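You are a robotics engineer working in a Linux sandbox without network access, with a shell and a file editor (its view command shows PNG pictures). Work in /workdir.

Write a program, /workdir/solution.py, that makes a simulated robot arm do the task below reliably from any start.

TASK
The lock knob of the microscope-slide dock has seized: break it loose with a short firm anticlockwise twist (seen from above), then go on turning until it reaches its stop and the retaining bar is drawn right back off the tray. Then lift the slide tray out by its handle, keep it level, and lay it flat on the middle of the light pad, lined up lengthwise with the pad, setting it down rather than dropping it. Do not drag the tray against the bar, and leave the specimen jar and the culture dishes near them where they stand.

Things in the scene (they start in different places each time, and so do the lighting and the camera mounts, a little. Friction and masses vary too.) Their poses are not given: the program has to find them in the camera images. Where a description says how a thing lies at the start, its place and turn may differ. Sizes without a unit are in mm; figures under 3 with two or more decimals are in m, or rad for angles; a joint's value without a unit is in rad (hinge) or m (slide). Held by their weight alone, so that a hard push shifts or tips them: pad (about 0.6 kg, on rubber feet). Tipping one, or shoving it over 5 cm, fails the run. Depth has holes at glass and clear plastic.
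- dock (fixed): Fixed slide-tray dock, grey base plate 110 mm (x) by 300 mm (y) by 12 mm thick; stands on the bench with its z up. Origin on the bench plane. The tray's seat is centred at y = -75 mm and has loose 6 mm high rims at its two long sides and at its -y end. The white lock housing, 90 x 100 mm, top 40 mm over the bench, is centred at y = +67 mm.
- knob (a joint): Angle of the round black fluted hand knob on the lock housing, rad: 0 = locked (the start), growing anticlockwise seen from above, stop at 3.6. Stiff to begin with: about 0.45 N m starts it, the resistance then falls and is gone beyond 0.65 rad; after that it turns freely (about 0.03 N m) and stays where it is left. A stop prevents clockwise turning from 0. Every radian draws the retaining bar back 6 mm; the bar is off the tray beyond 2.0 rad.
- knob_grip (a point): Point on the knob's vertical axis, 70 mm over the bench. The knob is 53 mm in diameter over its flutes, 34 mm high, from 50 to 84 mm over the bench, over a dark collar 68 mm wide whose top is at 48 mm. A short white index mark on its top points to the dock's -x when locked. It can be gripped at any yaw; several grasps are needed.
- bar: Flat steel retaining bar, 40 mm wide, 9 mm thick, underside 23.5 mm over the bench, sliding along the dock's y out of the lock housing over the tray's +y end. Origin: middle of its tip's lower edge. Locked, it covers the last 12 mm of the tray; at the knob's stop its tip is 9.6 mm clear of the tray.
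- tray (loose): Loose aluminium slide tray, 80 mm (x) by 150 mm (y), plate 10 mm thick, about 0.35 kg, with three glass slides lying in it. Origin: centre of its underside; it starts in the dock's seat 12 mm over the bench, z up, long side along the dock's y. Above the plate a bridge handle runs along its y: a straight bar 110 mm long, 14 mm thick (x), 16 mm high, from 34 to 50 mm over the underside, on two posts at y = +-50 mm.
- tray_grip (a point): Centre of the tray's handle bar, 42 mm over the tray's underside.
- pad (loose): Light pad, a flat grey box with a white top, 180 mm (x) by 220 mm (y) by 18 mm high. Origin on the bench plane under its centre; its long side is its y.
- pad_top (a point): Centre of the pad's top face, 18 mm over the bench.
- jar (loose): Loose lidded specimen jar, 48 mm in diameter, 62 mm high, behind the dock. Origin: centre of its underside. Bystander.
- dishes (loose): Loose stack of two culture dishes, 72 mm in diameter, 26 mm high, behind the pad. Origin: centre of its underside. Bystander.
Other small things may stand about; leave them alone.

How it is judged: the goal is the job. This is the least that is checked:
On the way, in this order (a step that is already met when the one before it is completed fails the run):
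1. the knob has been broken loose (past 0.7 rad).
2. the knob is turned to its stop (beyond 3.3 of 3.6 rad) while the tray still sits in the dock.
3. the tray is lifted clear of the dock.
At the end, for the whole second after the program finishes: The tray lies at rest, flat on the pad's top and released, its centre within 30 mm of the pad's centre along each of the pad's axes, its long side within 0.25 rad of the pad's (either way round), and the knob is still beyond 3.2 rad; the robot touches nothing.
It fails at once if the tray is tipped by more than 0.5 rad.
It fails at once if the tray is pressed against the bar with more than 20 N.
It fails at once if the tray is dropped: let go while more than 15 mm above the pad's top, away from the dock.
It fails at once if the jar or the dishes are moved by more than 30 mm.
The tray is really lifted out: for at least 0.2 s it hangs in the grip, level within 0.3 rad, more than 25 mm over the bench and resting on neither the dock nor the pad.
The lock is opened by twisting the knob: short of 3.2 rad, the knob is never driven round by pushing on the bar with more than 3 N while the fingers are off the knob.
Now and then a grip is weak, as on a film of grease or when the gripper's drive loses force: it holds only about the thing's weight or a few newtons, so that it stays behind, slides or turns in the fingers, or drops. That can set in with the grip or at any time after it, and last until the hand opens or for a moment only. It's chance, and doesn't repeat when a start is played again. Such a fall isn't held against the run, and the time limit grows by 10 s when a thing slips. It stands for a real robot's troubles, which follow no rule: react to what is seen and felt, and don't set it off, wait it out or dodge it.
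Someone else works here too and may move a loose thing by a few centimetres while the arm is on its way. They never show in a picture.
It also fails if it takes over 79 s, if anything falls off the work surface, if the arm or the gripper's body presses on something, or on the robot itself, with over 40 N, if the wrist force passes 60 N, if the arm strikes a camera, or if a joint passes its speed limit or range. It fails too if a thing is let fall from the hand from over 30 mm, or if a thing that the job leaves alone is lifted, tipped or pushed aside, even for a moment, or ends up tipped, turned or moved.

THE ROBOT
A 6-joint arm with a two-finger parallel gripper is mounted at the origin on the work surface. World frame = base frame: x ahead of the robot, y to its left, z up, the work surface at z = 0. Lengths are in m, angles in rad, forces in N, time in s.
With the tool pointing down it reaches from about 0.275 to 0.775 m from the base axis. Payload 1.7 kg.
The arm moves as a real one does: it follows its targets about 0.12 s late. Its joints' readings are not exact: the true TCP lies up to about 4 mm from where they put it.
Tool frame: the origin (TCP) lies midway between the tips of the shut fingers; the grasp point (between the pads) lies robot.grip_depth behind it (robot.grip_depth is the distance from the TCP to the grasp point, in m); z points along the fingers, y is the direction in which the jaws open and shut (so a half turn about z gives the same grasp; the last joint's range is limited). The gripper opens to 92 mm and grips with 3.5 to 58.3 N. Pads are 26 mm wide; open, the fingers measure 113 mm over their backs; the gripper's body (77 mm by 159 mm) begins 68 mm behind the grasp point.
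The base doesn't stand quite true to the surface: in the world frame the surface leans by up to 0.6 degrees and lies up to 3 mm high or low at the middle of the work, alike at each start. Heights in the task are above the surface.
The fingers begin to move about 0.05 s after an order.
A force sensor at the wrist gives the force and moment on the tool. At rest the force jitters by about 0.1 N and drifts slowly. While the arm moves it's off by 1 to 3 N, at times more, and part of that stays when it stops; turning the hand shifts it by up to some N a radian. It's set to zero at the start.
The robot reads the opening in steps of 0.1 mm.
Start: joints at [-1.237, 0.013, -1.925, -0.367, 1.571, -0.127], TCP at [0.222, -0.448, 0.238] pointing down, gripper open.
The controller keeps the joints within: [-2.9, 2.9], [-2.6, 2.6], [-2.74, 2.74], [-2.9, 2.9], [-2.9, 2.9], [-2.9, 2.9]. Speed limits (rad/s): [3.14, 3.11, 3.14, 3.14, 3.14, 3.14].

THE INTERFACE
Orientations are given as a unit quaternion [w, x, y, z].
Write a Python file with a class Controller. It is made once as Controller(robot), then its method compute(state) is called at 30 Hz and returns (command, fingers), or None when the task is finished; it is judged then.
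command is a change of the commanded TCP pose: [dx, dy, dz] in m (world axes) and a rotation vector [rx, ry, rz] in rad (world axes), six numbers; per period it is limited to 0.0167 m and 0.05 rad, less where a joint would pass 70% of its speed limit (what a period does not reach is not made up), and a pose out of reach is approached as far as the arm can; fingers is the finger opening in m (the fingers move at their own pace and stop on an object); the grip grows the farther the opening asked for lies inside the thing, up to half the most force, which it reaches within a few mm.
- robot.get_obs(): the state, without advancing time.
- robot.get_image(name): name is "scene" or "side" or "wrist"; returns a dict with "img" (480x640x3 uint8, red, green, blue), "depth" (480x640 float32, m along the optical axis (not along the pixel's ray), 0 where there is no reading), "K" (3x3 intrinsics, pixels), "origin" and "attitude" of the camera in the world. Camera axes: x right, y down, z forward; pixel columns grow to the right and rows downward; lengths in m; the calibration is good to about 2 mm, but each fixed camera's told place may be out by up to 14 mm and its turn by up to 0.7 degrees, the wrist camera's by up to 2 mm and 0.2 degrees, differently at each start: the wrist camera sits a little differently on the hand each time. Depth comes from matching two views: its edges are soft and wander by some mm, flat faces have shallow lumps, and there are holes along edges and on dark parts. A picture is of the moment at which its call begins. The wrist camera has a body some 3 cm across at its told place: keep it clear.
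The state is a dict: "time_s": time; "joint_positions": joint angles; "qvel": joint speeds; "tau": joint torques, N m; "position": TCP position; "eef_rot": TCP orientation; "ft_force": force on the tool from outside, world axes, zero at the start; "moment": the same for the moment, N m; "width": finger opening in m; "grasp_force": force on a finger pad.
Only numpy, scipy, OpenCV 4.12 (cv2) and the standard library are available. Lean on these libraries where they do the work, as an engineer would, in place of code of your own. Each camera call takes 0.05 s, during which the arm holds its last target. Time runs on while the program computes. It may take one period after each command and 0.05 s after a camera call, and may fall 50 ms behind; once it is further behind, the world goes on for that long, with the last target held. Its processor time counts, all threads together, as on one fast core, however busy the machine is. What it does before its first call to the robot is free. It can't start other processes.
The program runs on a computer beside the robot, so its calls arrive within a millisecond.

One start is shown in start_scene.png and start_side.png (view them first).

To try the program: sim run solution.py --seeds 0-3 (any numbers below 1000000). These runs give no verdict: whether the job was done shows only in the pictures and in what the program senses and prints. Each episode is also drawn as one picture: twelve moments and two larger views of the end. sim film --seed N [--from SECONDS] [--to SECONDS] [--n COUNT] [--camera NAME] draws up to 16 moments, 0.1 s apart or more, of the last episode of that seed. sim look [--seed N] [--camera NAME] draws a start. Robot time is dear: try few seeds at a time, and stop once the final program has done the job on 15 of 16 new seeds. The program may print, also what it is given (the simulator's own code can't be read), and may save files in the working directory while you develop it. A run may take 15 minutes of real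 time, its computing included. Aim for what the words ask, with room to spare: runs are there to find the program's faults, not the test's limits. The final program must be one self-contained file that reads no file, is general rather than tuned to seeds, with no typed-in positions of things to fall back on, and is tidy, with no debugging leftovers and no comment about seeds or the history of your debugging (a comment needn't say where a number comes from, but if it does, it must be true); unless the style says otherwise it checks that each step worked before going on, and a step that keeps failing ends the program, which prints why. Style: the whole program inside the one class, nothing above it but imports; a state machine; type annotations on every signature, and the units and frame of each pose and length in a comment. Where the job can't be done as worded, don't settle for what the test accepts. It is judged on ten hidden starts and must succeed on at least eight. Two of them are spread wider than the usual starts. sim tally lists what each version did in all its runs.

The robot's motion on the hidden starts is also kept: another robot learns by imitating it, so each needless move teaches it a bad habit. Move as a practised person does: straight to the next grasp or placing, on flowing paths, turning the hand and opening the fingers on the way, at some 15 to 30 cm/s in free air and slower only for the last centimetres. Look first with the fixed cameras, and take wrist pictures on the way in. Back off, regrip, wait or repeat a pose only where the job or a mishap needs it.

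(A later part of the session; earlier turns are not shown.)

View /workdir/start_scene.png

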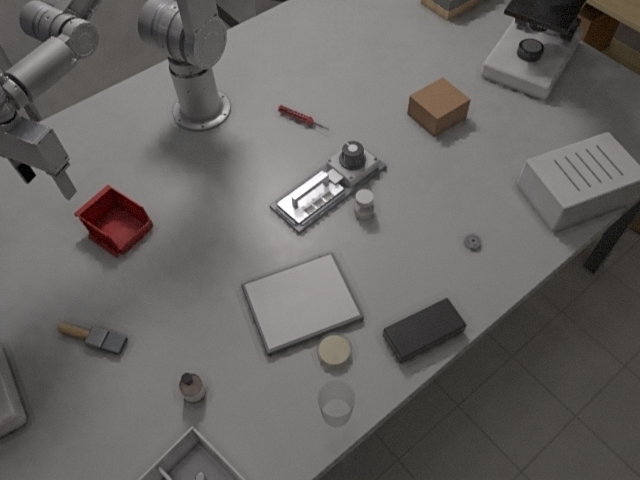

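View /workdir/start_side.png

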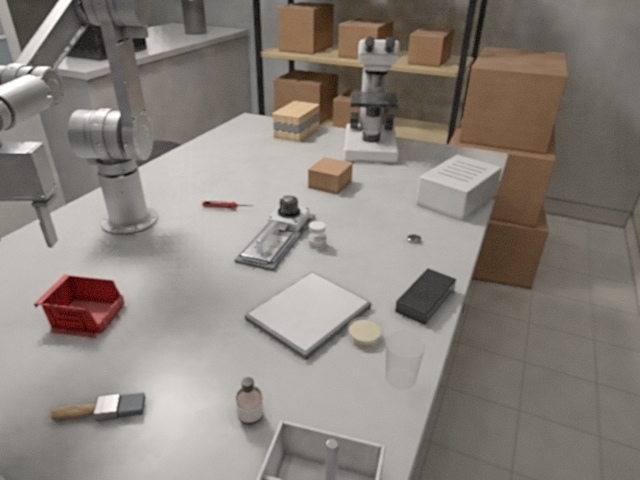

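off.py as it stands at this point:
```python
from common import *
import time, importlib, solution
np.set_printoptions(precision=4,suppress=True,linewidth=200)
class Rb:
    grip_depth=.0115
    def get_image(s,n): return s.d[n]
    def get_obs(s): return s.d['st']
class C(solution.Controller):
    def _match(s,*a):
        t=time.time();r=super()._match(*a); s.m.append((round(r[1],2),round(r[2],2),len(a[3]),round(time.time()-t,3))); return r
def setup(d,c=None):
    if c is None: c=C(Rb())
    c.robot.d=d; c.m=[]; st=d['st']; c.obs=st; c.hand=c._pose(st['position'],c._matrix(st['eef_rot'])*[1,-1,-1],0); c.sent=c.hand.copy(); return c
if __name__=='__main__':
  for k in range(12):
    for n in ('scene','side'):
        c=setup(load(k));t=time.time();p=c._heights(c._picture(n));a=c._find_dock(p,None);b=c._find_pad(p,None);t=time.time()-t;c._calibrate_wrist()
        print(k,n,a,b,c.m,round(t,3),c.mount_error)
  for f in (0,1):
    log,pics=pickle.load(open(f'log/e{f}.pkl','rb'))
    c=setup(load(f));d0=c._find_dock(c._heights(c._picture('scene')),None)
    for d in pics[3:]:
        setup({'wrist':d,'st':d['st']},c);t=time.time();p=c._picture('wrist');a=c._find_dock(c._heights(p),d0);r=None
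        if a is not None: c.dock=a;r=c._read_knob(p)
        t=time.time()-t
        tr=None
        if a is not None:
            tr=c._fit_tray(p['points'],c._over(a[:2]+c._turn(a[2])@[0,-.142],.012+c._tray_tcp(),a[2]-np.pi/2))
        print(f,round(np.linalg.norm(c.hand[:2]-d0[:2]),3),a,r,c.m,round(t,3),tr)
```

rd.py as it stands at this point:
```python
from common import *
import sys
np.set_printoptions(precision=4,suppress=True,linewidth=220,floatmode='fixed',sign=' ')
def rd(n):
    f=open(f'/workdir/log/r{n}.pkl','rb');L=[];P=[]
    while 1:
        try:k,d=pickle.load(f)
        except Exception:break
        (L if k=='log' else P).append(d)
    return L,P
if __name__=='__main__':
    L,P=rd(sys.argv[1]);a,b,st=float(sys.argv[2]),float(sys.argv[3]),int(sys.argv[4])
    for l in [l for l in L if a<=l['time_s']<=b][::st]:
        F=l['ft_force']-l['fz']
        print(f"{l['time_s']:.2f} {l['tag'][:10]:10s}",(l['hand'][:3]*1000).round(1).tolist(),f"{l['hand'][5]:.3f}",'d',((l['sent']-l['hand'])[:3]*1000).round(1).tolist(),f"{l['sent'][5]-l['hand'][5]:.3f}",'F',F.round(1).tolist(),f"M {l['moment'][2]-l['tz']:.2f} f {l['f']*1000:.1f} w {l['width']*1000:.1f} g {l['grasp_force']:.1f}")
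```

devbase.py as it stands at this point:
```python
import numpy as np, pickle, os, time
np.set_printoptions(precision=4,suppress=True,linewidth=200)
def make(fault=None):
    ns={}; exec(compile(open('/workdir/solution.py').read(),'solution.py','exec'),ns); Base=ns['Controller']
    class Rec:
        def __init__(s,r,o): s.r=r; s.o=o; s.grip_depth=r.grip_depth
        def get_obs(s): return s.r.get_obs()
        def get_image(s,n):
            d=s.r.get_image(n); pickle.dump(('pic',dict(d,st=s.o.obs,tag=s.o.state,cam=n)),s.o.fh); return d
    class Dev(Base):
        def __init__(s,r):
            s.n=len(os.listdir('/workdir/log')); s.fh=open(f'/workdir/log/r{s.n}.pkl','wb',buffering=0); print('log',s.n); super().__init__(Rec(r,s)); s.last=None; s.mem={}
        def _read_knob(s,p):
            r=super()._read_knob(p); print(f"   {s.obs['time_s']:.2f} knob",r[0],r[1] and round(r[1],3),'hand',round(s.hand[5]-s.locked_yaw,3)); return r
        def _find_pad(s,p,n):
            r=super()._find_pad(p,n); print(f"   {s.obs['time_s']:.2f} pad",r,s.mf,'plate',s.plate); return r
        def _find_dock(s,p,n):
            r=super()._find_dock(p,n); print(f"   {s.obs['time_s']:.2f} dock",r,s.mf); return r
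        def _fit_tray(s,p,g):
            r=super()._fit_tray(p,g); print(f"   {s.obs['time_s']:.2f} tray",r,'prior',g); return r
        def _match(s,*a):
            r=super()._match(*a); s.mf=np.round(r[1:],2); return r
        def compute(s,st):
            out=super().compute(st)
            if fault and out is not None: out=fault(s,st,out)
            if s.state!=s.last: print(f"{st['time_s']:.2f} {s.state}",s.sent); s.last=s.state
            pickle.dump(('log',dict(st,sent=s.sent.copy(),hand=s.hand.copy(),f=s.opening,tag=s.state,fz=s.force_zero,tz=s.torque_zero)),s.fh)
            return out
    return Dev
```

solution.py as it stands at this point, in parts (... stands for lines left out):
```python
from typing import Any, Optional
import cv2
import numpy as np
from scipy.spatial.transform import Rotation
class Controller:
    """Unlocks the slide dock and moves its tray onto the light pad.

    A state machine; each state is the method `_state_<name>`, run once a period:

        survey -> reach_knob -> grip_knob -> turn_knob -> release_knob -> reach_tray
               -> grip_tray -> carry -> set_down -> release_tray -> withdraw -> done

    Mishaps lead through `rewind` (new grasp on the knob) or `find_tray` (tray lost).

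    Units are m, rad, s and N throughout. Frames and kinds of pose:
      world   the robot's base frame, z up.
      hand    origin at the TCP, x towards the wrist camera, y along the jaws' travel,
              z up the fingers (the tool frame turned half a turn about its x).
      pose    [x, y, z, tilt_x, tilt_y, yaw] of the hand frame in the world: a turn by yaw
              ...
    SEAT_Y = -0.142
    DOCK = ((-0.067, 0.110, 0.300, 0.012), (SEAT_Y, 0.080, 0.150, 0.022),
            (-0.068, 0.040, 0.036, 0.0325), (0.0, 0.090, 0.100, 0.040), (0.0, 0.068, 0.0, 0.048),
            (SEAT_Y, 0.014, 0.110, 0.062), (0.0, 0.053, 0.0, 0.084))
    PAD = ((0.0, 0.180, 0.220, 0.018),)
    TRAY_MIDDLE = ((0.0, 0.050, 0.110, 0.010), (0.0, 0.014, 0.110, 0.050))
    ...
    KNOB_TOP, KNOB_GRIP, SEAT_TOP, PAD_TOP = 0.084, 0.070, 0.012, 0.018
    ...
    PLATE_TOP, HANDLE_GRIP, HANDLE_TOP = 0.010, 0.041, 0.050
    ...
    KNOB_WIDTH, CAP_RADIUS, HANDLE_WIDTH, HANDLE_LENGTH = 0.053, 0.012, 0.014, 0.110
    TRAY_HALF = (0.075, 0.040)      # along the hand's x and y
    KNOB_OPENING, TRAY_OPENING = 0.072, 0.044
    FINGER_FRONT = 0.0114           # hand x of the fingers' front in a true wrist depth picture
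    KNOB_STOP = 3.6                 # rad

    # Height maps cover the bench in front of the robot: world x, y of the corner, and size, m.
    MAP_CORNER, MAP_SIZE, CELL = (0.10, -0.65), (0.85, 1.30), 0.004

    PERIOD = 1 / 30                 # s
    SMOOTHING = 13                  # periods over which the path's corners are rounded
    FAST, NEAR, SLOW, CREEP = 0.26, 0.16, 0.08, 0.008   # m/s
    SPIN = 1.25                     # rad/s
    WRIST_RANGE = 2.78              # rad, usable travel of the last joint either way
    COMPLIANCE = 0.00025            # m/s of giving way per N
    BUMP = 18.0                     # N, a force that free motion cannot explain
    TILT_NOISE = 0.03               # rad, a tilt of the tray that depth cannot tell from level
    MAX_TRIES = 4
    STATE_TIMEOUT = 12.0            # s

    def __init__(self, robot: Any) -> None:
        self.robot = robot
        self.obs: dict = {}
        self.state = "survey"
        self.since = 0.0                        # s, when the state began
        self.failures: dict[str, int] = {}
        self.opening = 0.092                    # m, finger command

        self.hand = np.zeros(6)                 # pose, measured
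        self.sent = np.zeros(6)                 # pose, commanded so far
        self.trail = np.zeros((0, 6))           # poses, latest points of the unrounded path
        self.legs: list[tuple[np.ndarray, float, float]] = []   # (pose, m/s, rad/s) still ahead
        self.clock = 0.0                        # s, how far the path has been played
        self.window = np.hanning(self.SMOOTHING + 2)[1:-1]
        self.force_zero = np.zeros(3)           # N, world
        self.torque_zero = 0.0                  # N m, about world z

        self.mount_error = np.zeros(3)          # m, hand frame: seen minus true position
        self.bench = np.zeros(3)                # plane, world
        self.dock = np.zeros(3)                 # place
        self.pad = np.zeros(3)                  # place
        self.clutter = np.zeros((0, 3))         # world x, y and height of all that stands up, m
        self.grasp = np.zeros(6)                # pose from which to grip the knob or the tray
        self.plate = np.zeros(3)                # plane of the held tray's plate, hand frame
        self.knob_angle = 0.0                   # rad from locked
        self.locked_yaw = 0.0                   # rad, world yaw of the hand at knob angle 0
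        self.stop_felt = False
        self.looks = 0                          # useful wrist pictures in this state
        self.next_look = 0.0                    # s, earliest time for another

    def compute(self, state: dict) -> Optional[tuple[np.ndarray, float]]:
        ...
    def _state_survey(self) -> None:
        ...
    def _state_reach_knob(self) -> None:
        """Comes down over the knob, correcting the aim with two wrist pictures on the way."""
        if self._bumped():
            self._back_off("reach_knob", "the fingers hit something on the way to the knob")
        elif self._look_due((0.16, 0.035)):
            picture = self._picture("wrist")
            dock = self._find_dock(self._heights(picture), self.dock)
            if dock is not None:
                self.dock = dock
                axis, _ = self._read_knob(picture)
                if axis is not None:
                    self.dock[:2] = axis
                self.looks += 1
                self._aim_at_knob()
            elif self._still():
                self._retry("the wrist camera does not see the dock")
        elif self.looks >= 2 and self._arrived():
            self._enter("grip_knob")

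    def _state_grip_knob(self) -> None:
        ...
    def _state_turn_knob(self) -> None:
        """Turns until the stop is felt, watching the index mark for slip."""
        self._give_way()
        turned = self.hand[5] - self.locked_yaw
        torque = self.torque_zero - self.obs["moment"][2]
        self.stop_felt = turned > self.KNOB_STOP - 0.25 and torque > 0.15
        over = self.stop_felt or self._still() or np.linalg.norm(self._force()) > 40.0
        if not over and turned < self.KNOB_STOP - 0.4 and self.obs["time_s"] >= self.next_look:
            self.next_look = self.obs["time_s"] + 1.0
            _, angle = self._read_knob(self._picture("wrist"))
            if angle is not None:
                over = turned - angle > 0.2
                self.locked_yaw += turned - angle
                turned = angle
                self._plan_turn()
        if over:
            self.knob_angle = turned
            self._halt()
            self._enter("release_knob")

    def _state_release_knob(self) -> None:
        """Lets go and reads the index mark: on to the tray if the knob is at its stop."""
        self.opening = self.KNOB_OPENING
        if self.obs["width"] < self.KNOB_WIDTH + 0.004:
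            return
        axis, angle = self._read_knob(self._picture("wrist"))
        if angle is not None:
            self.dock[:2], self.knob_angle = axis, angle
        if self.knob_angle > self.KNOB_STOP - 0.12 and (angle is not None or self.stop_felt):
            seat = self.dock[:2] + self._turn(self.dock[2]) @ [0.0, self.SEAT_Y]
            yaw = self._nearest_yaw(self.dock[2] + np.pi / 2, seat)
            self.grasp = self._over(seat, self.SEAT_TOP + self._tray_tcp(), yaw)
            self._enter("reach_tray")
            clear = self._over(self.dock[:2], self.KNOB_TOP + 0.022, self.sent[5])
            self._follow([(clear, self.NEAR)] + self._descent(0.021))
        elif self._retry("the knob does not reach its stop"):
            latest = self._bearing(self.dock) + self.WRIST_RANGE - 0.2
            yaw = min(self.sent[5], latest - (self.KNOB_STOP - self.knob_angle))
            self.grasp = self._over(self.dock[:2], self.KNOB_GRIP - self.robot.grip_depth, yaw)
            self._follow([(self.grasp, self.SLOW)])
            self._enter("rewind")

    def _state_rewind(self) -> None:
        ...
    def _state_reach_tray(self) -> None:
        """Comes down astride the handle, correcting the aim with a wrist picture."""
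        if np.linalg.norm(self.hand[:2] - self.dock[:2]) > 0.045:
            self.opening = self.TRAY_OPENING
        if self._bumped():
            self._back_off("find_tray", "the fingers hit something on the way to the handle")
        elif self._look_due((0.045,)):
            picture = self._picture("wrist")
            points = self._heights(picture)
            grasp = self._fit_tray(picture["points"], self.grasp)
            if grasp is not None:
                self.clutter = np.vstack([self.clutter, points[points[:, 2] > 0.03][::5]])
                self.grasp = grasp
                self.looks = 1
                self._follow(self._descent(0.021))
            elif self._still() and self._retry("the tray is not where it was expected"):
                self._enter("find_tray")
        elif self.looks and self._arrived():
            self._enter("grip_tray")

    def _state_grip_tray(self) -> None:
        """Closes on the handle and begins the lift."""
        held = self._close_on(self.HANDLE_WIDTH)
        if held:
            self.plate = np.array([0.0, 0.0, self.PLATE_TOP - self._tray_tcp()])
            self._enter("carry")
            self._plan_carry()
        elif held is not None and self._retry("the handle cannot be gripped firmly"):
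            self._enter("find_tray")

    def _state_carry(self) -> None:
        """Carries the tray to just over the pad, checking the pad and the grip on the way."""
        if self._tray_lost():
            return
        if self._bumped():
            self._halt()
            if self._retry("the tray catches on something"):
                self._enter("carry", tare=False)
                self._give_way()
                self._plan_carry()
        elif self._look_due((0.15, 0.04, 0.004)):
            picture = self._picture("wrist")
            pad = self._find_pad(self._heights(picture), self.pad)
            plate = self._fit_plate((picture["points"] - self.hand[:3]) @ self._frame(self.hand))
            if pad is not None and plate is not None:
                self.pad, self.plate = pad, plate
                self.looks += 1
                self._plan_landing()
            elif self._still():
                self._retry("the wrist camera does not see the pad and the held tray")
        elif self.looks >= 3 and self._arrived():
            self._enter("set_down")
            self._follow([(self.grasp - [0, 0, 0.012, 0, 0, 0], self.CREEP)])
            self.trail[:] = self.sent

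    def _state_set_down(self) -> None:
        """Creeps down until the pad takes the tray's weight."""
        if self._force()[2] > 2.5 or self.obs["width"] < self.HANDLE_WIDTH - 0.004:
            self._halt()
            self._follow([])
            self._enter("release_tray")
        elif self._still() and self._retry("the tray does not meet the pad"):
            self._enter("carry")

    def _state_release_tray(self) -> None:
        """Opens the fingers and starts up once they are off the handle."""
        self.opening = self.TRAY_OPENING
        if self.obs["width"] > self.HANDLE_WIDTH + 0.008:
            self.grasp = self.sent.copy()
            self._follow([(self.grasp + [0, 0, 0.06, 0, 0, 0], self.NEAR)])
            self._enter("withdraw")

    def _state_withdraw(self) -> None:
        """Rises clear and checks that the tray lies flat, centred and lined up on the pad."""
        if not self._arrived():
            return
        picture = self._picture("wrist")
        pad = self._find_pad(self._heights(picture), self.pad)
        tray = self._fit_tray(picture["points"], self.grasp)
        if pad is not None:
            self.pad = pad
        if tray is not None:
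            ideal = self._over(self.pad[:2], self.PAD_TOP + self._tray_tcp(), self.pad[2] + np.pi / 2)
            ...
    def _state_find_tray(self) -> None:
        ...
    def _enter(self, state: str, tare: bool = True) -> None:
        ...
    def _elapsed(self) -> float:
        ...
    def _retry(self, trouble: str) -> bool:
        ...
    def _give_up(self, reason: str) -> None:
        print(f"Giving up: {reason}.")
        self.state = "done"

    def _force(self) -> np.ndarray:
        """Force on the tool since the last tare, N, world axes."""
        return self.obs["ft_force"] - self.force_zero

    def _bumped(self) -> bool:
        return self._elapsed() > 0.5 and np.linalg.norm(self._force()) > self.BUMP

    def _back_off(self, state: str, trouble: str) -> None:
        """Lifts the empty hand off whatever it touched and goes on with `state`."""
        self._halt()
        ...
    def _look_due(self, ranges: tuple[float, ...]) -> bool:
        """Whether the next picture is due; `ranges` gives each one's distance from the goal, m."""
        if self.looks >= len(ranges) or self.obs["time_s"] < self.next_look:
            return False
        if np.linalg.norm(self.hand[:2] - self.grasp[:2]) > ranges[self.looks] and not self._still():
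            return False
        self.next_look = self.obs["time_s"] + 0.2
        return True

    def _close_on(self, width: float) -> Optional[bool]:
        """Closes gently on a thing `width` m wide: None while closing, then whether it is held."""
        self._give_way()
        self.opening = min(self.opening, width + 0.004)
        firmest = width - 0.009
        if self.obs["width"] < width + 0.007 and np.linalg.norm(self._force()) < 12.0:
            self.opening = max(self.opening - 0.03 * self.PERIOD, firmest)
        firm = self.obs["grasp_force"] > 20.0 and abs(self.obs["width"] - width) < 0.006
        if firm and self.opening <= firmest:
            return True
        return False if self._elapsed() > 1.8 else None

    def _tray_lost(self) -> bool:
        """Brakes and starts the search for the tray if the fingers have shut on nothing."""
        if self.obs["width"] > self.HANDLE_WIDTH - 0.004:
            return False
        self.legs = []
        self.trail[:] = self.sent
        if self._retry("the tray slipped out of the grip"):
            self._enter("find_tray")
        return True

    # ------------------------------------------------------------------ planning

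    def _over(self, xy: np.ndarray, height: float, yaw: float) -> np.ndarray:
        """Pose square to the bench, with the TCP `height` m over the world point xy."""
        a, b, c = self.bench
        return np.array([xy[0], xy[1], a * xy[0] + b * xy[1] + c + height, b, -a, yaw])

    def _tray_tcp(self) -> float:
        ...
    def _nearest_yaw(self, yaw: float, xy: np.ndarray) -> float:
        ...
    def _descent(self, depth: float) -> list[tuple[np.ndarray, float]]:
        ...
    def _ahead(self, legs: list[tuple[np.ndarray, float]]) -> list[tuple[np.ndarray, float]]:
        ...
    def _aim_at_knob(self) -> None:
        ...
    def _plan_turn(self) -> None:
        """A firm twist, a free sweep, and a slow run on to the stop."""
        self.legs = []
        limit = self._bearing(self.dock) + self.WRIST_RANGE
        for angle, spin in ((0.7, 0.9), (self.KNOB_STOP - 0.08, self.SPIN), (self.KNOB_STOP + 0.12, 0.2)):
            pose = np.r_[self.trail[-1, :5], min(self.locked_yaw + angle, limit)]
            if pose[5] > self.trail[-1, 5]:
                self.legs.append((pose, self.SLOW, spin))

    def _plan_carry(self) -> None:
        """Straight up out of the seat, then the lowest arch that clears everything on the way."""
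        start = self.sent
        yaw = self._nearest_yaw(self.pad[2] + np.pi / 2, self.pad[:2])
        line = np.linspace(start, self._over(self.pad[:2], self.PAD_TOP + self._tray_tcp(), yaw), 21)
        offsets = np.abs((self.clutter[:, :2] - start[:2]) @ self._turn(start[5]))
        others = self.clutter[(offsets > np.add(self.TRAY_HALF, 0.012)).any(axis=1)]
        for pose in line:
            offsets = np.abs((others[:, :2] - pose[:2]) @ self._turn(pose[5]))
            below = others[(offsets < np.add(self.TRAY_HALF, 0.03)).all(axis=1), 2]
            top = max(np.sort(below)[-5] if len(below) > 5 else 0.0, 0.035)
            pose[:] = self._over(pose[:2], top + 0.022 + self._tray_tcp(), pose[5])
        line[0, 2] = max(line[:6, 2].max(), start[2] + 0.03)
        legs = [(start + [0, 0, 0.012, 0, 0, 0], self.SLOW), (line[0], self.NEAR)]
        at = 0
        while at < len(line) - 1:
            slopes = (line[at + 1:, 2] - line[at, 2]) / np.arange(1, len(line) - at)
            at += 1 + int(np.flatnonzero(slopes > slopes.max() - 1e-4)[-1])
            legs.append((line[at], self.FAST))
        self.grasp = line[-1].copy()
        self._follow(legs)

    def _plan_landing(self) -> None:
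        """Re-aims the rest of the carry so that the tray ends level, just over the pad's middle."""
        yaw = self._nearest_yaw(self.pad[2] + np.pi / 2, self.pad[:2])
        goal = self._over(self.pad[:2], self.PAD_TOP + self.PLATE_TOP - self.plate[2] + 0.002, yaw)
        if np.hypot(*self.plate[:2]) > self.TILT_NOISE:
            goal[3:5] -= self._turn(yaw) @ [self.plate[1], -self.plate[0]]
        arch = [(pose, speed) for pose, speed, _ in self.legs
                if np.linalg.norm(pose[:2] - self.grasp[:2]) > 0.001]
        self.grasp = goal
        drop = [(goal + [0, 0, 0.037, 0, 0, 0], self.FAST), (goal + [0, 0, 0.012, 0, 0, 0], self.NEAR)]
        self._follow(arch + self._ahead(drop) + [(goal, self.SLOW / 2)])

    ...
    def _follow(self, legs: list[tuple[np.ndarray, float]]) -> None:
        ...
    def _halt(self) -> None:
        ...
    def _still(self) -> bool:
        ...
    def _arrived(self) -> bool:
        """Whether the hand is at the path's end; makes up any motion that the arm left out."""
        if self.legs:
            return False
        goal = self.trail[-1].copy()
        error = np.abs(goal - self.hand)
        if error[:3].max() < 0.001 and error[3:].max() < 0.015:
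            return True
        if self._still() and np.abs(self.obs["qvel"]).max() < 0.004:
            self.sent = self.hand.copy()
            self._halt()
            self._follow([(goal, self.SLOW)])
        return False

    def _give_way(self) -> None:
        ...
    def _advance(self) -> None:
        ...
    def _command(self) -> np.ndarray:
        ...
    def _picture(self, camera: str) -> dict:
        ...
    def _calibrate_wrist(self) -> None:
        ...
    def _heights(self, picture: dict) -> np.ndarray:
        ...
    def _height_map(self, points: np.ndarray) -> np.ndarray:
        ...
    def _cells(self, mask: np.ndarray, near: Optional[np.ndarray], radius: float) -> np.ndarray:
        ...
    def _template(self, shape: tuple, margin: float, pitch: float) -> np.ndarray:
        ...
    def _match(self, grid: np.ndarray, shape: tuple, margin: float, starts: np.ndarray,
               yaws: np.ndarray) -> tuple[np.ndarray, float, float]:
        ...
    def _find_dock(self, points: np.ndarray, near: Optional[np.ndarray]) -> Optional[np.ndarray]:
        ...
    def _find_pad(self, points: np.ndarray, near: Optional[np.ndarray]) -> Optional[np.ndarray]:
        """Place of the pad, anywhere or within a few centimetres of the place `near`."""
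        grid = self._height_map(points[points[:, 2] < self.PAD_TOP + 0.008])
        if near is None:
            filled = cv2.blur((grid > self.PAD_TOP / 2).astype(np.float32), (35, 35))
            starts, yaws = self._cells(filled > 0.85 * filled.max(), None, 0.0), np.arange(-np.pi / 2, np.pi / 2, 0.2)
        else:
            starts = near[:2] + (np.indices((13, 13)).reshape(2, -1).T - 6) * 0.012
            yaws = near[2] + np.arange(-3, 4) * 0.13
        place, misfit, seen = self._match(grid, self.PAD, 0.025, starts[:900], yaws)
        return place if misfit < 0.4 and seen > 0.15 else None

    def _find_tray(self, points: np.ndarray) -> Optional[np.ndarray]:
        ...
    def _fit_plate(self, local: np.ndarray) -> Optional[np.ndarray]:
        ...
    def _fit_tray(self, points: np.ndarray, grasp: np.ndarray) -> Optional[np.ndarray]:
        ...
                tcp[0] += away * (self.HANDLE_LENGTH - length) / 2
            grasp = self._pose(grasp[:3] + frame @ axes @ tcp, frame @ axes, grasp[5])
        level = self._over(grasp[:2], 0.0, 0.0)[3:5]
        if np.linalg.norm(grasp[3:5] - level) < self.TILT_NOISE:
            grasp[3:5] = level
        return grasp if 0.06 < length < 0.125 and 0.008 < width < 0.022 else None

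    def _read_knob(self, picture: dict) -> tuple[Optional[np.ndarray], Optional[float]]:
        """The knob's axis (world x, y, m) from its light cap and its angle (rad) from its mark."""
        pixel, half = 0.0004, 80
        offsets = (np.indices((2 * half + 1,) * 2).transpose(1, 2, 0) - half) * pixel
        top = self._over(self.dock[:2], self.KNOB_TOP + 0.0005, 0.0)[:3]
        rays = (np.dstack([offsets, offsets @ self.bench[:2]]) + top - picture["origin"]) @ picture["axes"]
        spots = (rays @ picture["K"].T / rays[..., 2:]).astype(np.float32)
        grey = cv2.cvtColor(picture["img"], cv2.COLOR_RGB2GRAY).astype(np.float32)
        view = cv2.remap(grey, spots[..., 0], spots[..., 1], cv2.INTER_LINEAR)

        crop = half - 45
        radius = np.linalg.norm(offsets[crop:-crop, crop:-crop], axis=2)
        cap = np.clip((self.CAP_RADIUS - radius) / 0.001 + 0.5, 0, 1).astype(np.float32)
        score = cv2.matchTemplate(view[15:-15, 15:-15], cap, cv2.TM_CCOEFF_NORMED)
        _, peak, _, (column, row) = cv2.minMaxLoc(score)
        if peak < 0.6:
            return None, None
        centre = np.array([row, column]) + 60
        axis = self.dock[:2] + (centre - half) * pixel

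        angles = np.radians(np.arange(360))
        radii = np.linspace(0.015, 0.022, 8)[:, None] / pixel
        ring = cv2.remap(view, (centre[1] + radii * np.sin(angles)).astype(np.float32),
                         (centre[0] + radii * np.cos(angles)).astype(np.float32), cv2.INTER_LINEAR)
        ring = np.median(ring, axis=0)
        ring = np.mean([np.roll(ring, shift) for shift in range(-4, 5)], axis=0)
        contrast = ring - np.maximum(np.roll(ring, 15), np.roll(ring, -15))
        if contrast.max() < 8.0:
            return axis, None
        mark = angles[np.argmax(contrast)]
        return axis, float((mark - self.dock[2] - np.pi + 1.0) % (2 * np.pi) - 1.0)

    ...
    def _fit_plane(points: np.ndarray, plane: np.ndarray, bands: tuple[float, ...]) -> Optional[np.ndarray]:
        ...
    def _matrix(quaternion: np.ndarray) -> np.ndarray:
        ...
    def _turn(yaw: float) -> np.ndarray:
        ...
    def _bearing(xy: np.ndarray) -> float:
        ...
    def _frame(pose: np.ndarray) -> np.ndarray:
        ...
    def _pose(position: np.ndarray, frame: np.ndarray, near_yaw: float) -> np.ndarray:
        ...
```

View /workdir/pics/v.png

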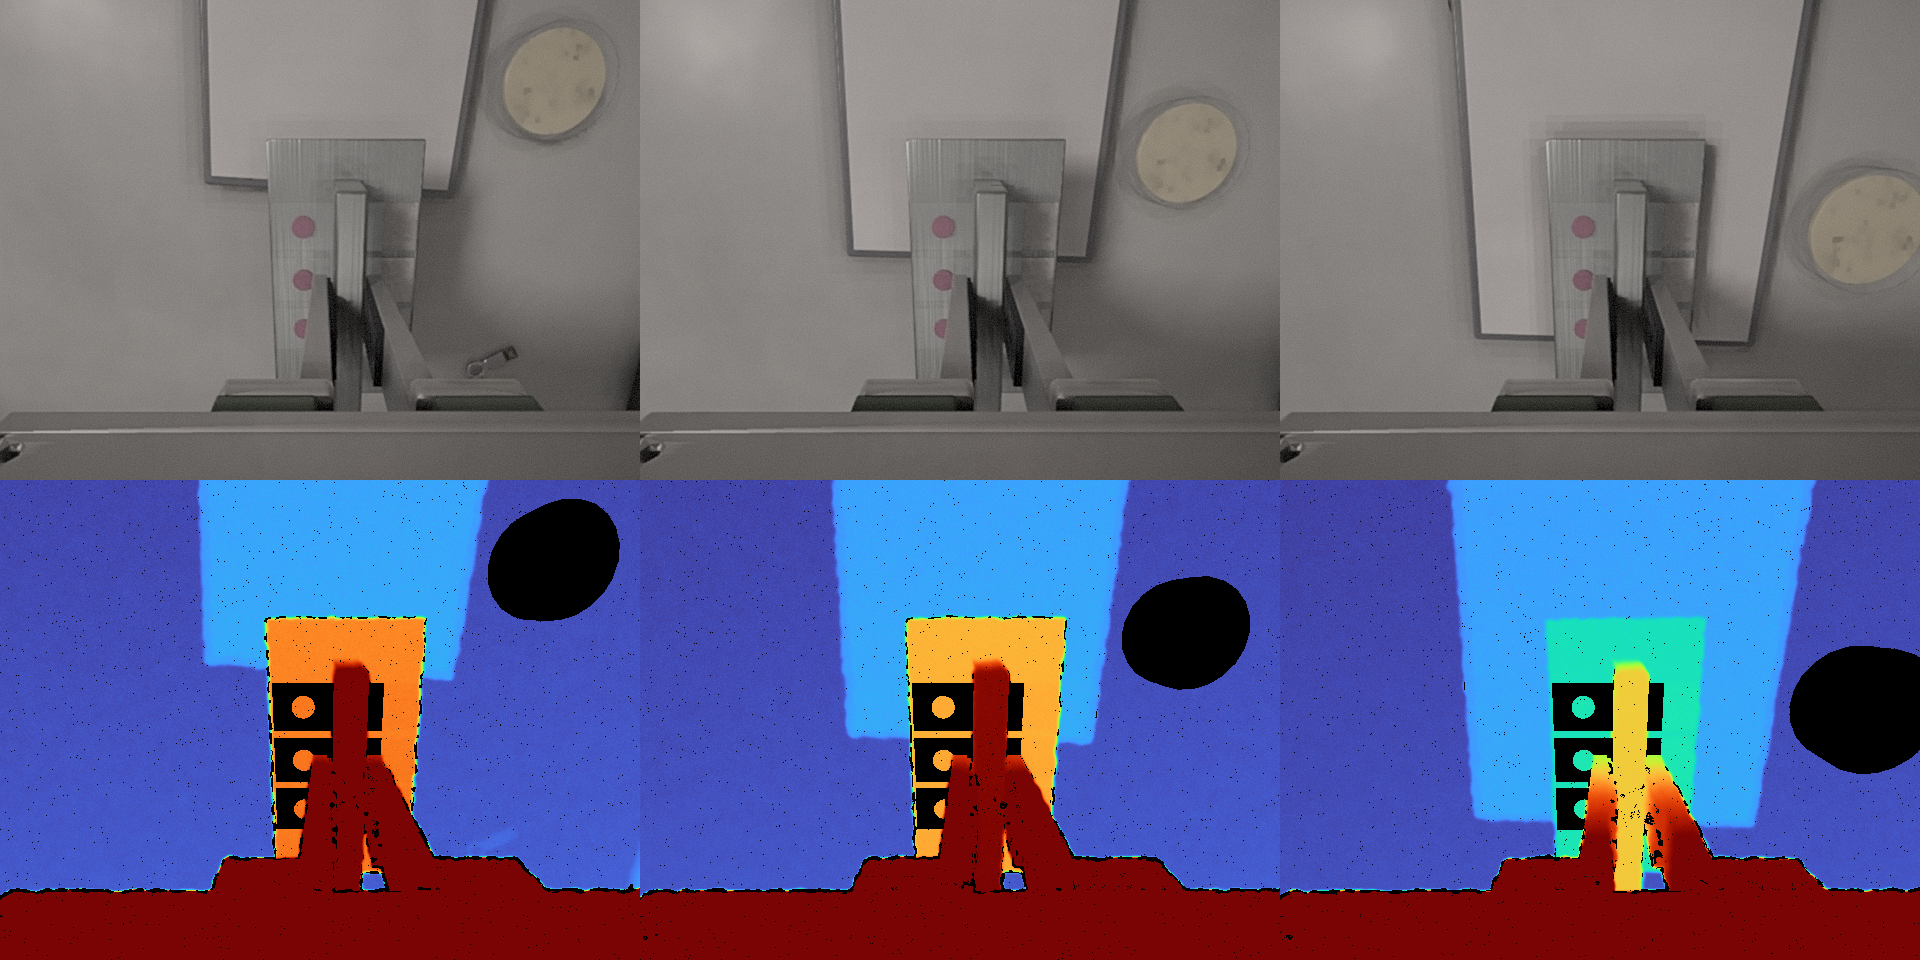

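```bash
cd /workdir; cat > ed.py <<'E'
s=open('solution.py').read()
def rep(a,b):
    global s
    assert s.count(a)==1,(s.count(a),a)
    s=s.replace(a,b)
def save(): open('solution.py','w').write(s)
E
python3 - <<'E'
from ed import *
rep('''        grid = self._height_map(points[points[:, 2] < self.PAD_TOP + 0.008])
        if near is None:
''','''        height = points[:, 2]
        if near is None:
            grid = self._height_map(points[height < self.PAD_TOP + 0.008])
''')
rep('''            starts = near[:2] + (np.indices((13, 13)).reshape(2, -1).T - 6) * 0.012
''','''            grid = self._height_map(points[(height < 0.006) | (np.abs(height - self.PAD_TOP) < 0.004)])
            starts = near[:2] + (np.indices((17, 17)).reshape(2, -1).T - 8) * 0.011
''')
rep('''self.PAD, 0.025, starts[:900], yaws)
        return place if misfit < 0.4 and seen > 0.15 else None''','''self.PAD, 0.0, starts[:900], yaws)
        return place if misfit < 0.35 and seen > 0.2 else None''')
rep("COMPLIANCE = 0.00025 ","COMPLIANCE = 0.0005  ")
rep("0.26, 0.16, 0.08, 0.008  ","0.26, 0.16, 0.08, 0.010  ")
rep("(self.KNOB_STOP - 0.08, self.SPIN), (self.KNOB_STOP + 0.12, 0.2)","(self.KNOB_STOP - 0.04, self.SPIN), (self.KNOB_STOP + 0.1, 0.12)")
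rep("if np.linalg.norm(self.hand[:2] - self.grasp[:2]) > ranges[self.looks] and not self._still():","if self._distance() > ranges[self.looks] and not self._still():")
rep('''    def _bumped(self)''','''    def _distance(self) -> float:
        """How far the TCP still is from the grasp or the landing, m."""
        return float(np.linalg.norm(self.hand[:3] - self.grasp[:3]))

    def _bumped(self)''')
rep('''        elif self._look_due((0.16, 0.035)):
            picture = self._picture("wrist")
            dock = self._find_dock(self._heights(picture), self.dock)
            if dock is not None:
                self.dock = dock
                axis, _ = self._read_knob(picture)
                if axis is not None:
                    self.dock[:2] = axis
                self.looks += 1
                self._aim_at_knob()
            elif self._still():
                self._retry("the wrist camera does not see the dock")
        elif self.looks >= 2 and self._arrived():
            self._enter("grip_knob")
''','''        elif self._look_due((0.19, 0.065)):
            picture = self._picture("wrist")
            dock = self._find_dock(self._heights(picture), self.dock)
            if dock is not None:
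                axis, _ = self._read_knob(picture, dock)
                if axis is not None:
                    dock[:2] = axis
                self.clutter[:, :2] += dock[:2] - self.dock[:2]
                self.dock = dock
                self.looks += 1
                self._aim_at_knob()
            elif self._still():
                self._retry("the wrist camera does not see the dock")
        elif self.looks >= 2 and self._distance() < 0.012:
            self.opening = self.KNOB_WIDTH + 0.010
            if self._arrived():
                self._enter("grip_knob")
''')
rep('''_, angle = self._read_knob(self._picture("wrist"))
            if angle is not None:''','''_, angle = self._read_knob(self._picture("wrist"), self.dock)
            if angle is not None and angle < turned + 0.2:''')
rep('''axis, angle = self._read_knob(self._picture("wrist"))''','''axis, angle = self._read_knob(self._picture("wrist"), self.dock)''')
rep('''def _read_knob(self, picture: dict) -> tuple[Optional[np.ndarray], Optional[float]]:
        """The knob's axis (world x, y, m) from its light cap and its angle (rad) from its mark."""''','''def _read_knob(self, picture: dict, dock: np.ndarray) -> tuple[Optional[np.ndarray], Optional[float]]:
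        """The knob's axis (world x, y, m) from its light cap and its angle (rad) from its mark.

        Both are read in a view from straight above, rectified round the dock's place.
        """''')
rep("top = self._over(self.dock[:2], self.KNOB_TOP + 0.0005","top = self._over(dock[:2], self.KNOB_TOP + 0.0005")
rep("axis = self.dock[:2] + (centre","axis = dock[:2] + (centre")
rep("(mark - self.dock[2] - np.pi","(mark - dock[2] - np.pi")
rep("self._look_due((0.045,))","self._look_due((0.08,))")
rep('''        if np.linalg.norm(self.hand[:2] - self.dock[:2]) > 0.045:
            self.opening = self.TRAY_OPENING
''','''        if np.linalg.norm(self.hand[:2] - self.dock[:2]) > 0.045:
            self.opening = min(self.opening, self.TRAY_OPENING)
''')
rep('''        elif self.looks and self._arrived():
            self._enter("grip_tray")
''','''        elif self.looks and self._distance() < 0.012:
            self.opening = self.HANDLE_WIDTH + 0.012
            if self._arrived():
                self._enter("grip_tray")
''')
a=s.index("            self.plate = np.array([0.0, 0.0, self.PLATE_TOP") if 0 else None
import ed
a=ed.s.index("    def _state_grip_tray"); b=ed.s.index("    def _state_release_tray")
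ed.s=ed.s[:a]+'''    def _state_grip_tray(self) -> None:
        """Closes on the handle and begins the lift."""
        held = self._close_on(self.HANDLE_WIDTH)
        if held:
            self.pickup = self.sent.copy()
            self._enter("carry")
            self._plan_carry(self.pickup)
        elif held is not None and self._retry("the handle cannot be gripped firmly"):
            self._enter("regrip_tray" if self._holding() else "find_tray")

    def _state_regrip_tray(self) -> None:
        """Opens the fingers beside the handle, for a fresh grip in the same place."""
        self.opening = self.HANDLE_WIDTH + 0.016
        if self.obs["width"] > self.opening - 0.004 and self._arrived():
            self._enter("grip_tray")

    def _state_carry(self) -> None:
        """Carries the tray to just over the pad, checking the pad and the grip on the way."""
        resting = np.linalg.norm(self.sent[:3] - self.pickup[:3]) < 0.007
        if not self._holding():
            self._halt()
            if self._retry("the tray slips out of the grip"):
                self._enter("find_tray")
        elif resting and self.obs["grasp_force"] < self.FIRM * 0.75:
            self._halt()
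            if self._retry("the grip on the handle goes weak"):
                self._follow([(self.pickup, self.SLOW)])
                self._enter("regrip_tray")
        elif self._bumped():
            self._halt()
            if self._retry("the tray catches on something"):
                away = self._force() / np.linalg.norm(self._force())
                self._enter("carry", tare=False)
                self._plan_carry(self.hand + np.r_[0.005 * away, 0.0, 0.0, 0.0])
        elif self._look_due((0.16, 0.07, 0.02)):
            picture = self._picture("wrist")
            pad = self._find_pad(self._heights(picture), self.pad)
            plate = self._fit_plate((picture["points"] - self.hand[:3]) @ self._frame(self.hand))
            if pad is not None and plate is not None:
                if self.looks < 2 or (np.abs(pad - self.pad) > [0.005, 0.005, 0.05]).any():
                    self.pad = pad
                self.looks += 1
                self._plan_landing(plate)
            elif self._still():
                self._retry("the wrist camera does not see the pad and the held tray")
        elif self.looks >= 3 and self._arrived():
            self._enter("set_down")
            self._follow([(self.grasp - [0, 0, 0.012, 0, 0, 0], self.CREEP)])

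    def _state_set_down(self) -> None:
        """Creeps down until the pad takes the tray's weight."""
        if self._force()[2] > 3.0 or not self._holding():
            self._halt()
            self._enter("release_tray")
        elif self._still() and self._retry("the tray does not meet the pad"):
            self._enter("carry")

'''+ed.s[b:]
a=ed.s.index("    def _tray_lost"); b=ed.s.index("    # ------------------------------------------------------------------ planning")
ed.s=ed.s[:a]+'''    def _holding(self) -> bool:
        """Whether the shut fingers still have the handle between them."""
        return self.obs["width"] > self.HANDLE_WIDTH - 0.004

'''+ed.s[b:]
rep('''        firm = self.obs["grasp_force"] > 20.0 and abs(self.obs["width"] - width) < 0.006
        if firm and self.opening <= firmest:
            return True
        return False if self._elapsed() > 1.8 else None''','''        if (self.obs["grasp_force"] > self.FIRM and abs(self.obs["width"] - width) < 0.006
                and np.linalg.norm(self._force()) < 12.0):
            self.opening = firmest
            return True
        return False if self._elapsed() > 1.5 else None''')
rep('''    BUMP =''','''    FIRM = 20.0                     # N on a finger pad
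    BUMP =''')
rep('''        self.plate = np.zeros(3)                # plane of the held tray's plate, hand frame
''','''        self.pickup = np.zeros(6)               # pose at which the tray was gripped
''')
rep("# pose from which to grip the knob or the tray","# pose aimed at: a grasp or the tray's landing")
rep('''    def _plan_carry(self) -> None:
        """Straight up out of the seat, then the lowest arch that clears everything on the way."""
        start = self.sent
''','''    def _plan_carry(self, start: np.ndarray) -> None:
        """Straight up from the pose `start`, then the lowest arch that clears all on the way."""
''')
rep("legs = [(start + [0, 0, 0.012, 0, 0, 0], self.SLOW),","legs = [(start, self.SLOW), (start + [0, 0, 0.012, 0, 0, 0], self.SLOW),")
rep('''    def _plan_landing(self) -> None:
        """Re-aims the rest of the carry so that the tray ends level, just over the pad's middle."""''','''    def _plan_landing(self, plate: np.ndarray) -> None:
        """Re-aims the carry to end with the tray level, 2 mm over the pad's middle.

        `plate` is the plane of the held tray's plate in the hand frame.
        """''')
ed.s=ed.s.replace("self.plate","plate")
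rep("if error[:3].max() < 0.001 and","if error[:2].max() < 0.0012 and error[2] < 0.0025 and")
rep("Mishaps lead through `rewind` (new grasp on the knob) or `find_tray` (tray lost).","Mishaps lead through `rewind` or `regrip_tray` (a fresh grip) or `find_tray` (tray lost).")
save()
E
sed -i 's/def _read_knob(s,p):/def _read_knob(s,p,d):/; s/super()._read_knob(p)/super()._read_knob(p,d)/; s/,s.mf,.plate.,s.plate)/,s.mf)/' devbase.py
cat > off2.py <<'E'
from off import *
from rd import rd
L,P=rd(2)
c=setup({'scene':P[0],'wrist':P[1],'st':P[0]['st']});pad=c._find_pad(c._heights(c._picture('scene')),None);print(pad,c.m);c._calibrate_wrist()
for d in P[11:]:
  for o in ([0,0,0],[.04,-.04,.2],[-.03,.05,-.2]):
    setup({'wrist':d,'st':d['st']},c);print(c._find_pad(c._heights(c._picture('wrist')),pad+o),c.m)
E
python3 off2.py; python3 off.py | head -24 | cut -c1-140
```

```text
[ 0.5700  0.2734 -0.0788] [(0.18, 1.0, 159, 0.012)]
[ 0.5700  0.2762  0.0012] [(0.08, 0.45, 289, 0.009)]
[ 0.5700  0.2762  0.0052] [(0.08, 0.45, 289, 0.007)]
[ 0.5744  0.2686 -0.0448] [(0.09, 0.45, 289, 0.01)]
[ 0.5740  0.2736 -0.0008] [(0.09, 0.54, 289, 0.007)]
[ 0.5730  0.2730 -0.0348] [(0.09, 0.53, 289, 0.007)]
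[ 0.5744  0.2670  0.0092] [(0.1, 0.55, 289, 0.009)]
[ 0.5726  0.2706 -0.0268] [(0.09, 0.62, 289, 0.009)]
[ 0.5702  0.2706  0.0052] [(0.1, 0.63, 289, 0.008)]
[ 0.5732  0.2728 -0.0708] [(0.09, 0.61, 289, 0.008)]
[ 0.5744  0.2736 -0.0388] [(0.12, 0.58, 289, 0.008)]
[ 0.5758  0.2690 -0.0348] [(0.1, 0.56, 289, 0.008)]
[ 0.5760  0.2684 -0.0328] [(0.09, 0.56, 289, 0.007)]
0 scene [ 0.4928  0.324  -0.3296] [ 0.4568 -0.0746  0.1352] [(0.37, 0.87, 200, 0.033), (0.16, 1.0, 178, 0.011)] 0.13 [-0.0005 -0.0002  0.   
0 side [ 0.502   0.3146 -0.3136] [ 0.462  -0.0774  0.1372] [(0.34, 0.6, 238, 0.031), (0.13, 0.98, 157, 0.008)] 0.094 [-0.0005 -0.0002  0.   
1 scene [ 0.5514 -0.2012  0.2444] [ 0.57    0.2734 -0.0788] [(0.34, 0.95, 185, 0.025), (0.18, 1.0, 159, 0.009)] 0.096 [0.0001 0.0019 0.    ]
1 side [ 0.5474 -0.208   0.2584] [ 0.578   0.272  -0.0108] [(0.27, 0.84, 177, 0.024), (0.13, 0.9, 129, 0.008)] 0.082 [0.0001 0.0019 0.    ]
2 scene [ 0.606   0.328  -0.2476] [ 0.5408 -0.2212 -0.2768] [(0.35, 0.9, 222, 0.035), (0.18, 1.0, 181, 0.014)] 0.098 [-0.001   0.0002  0.   
2 side [ 0.6166  0.3172 -0.2476] [ 0.554  -0.228  -0.2508] [(0.32, 0.6, 166, 0.024), (0.13, 1.0, 173, 0.009)] 0.08 [-0.001   0.0002  0.    ]
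3 scene [ 0.47   -0.208   0.0444] [ 0.4246  0.2506 -0.2108] [(0.33, 0.91, 209, 0.031), (0.19, 0.99, 156, 0.009)] 0.096 [0.0005 0.0002 0.    
3 side [ 0.474  -0.1974  0.0324] [ 0.43    0.264  -0.2248] [(0.3, 0.78, 206, 0.025), (0.15, 0.87, 118, 0.008)] 0.072 [0.0005 0.0002 0.    ]
4 scene [ 0.6408  0.132  -0.2096] [ 0.4994 -0.2228 -0.1708] [(0.36, 0.9, 176, 0.026), (0.19, 1.0, 160, 0.008)] 0.088 [0.0011 0.0005 0.    ]
4 side [ 0.6514  0.124  -0.2496] [ 0.5048 -0.2266 -0.1708] [(0.29, 0.65, 190, 0.026), (0.13, 1.0, 164, 0.009)] 0.076 [0.0011 0.0005 0.    ]
5 scene [ 0.578  -0.228  -0.1276] [ 0.562   0.1268 -0.2628] [(0.35, 0.95, 154, 0.024), (0.2, 1.0, 170, 0.01)] 0.085 [ 0.0018 -0.0001  0.    
5 side [ 0.578  -0.2252 -0.1276] [ 0.5648  0.1292 -0.2628] [(0.31, 0.82, 148, 0.019), (0.14, 0.93, 137, 0.007)] 0.07 [ 0.0018 -0.0001  0.   
6 scene [ 0.4086 -0.08   -0.1816] [0.6272 0.1708 0.2152] [(0.33, 0.9, 167, 0.023), (0.17, 1.0, 167, 0.009)] 0.085 [0.0003 0.0008 0.    ]
6 side [ 0.4086 -0.088  -0.1536] [0.6206 0.168  0.2292] [(0.31, 0.68, 138, 0.022), (0.14, 0.93, 135, 0.009)] 0.076 [0.0003 0.0008 0.    ]
7 scene [ 0.474   0.3054 -0.0756] [ 0.4752 -0.128  -0.0768] [(0.35, 0.86, 182, 0.028), (0.17, 1.0, 155, 0.01)] 0.09 [ 0.0005 -0.0002  0.    
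7 side [ 0.4806  0.308  -0.0736] [ 0.4794 -0.1174 -0.1188] [(0.31, 0.56, 177, 0.022), (0.1, 0.98, 155, 0.008)] 0.063 [ 0.0005 -0.0002  0.   
8 scene [0.5128 0.272  0.1784] [ 0.5808 -0.2466 -0.0908] [(0.35, 0.85, 200, 0.024), (0.18, 1.0, 163, 0.009)] 0.073 [-0.0002  0.0011  0.    ]
8 side [0.4926 0.26   0.1924] [ 0.5606 -0.252  -0.0648] [(0.32, 0.71, 193, 0.025), (0.12, 1.0, 157, 0.01)] 0.072 [-0.0002  0.0011  0.    ]
9 scene [ 0.5608 -0.1426  0.1504] [0.5234 0.1068 0.2412] [(0.32, 0.92, 204, 0.027), (0.17, 1.0, 165, 0.008)] 0.077 [ 0.0005 -0.0004  0.    ]
9 side [ 0.5554 -0.1494  0.1904] [0.518  0.0988 0.2812] [(0.28, 0.81, 211, 0.028), (0.15, 0.96, 142, 0.007)] 0.072 [ 0.0005 -0.0004  0.    ]
10 scene [ 0.474   0.276  -0.3016] [ 0.422  -0.2146 -0.2388] [(0.39, 0.87, 256, 0.037), (0.16, 1.0, 162, 0.007)] 0.094 [-0.0011 -0.0002  0. 
10 side [ 0.4832  0.2748 -0.2336] [ 0.438  -0.2108 -0.2248] [(0.34, 0.57, 170, 0.02), (0.14, 0.99, 160, 0.01)] 0.067 [-0.0011 -0.0002  0.   
11 scene [ 0.5128  0.1814 -0.2076] [ 0.5486 -0.212   0.2012] [(0.34, 0.88, 184, 0.028), (0.17, 1.0, 168, 0.01)] 0.083 [-0.0007  0.0017  0.  
11 side [ 0.506   0.1734 -0.2076] [ 0.542  -0.216   0.2152] [(0.33, 0.63, 248, 0.039), (0.11, 1.0, 160, 0.011)] 0.096 [-0.0007  0.0017  0.  
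Traceback (most recent call last):
  File "/workdir/off.py", line 24, in <module>
    if a is not None: c.dock=a;r=c._read_knob(p)
                                 ~~~~~~~~~~~~^^^
TypeError: Controller._read_knob() missing 1 required positional argument: 'dock'
```

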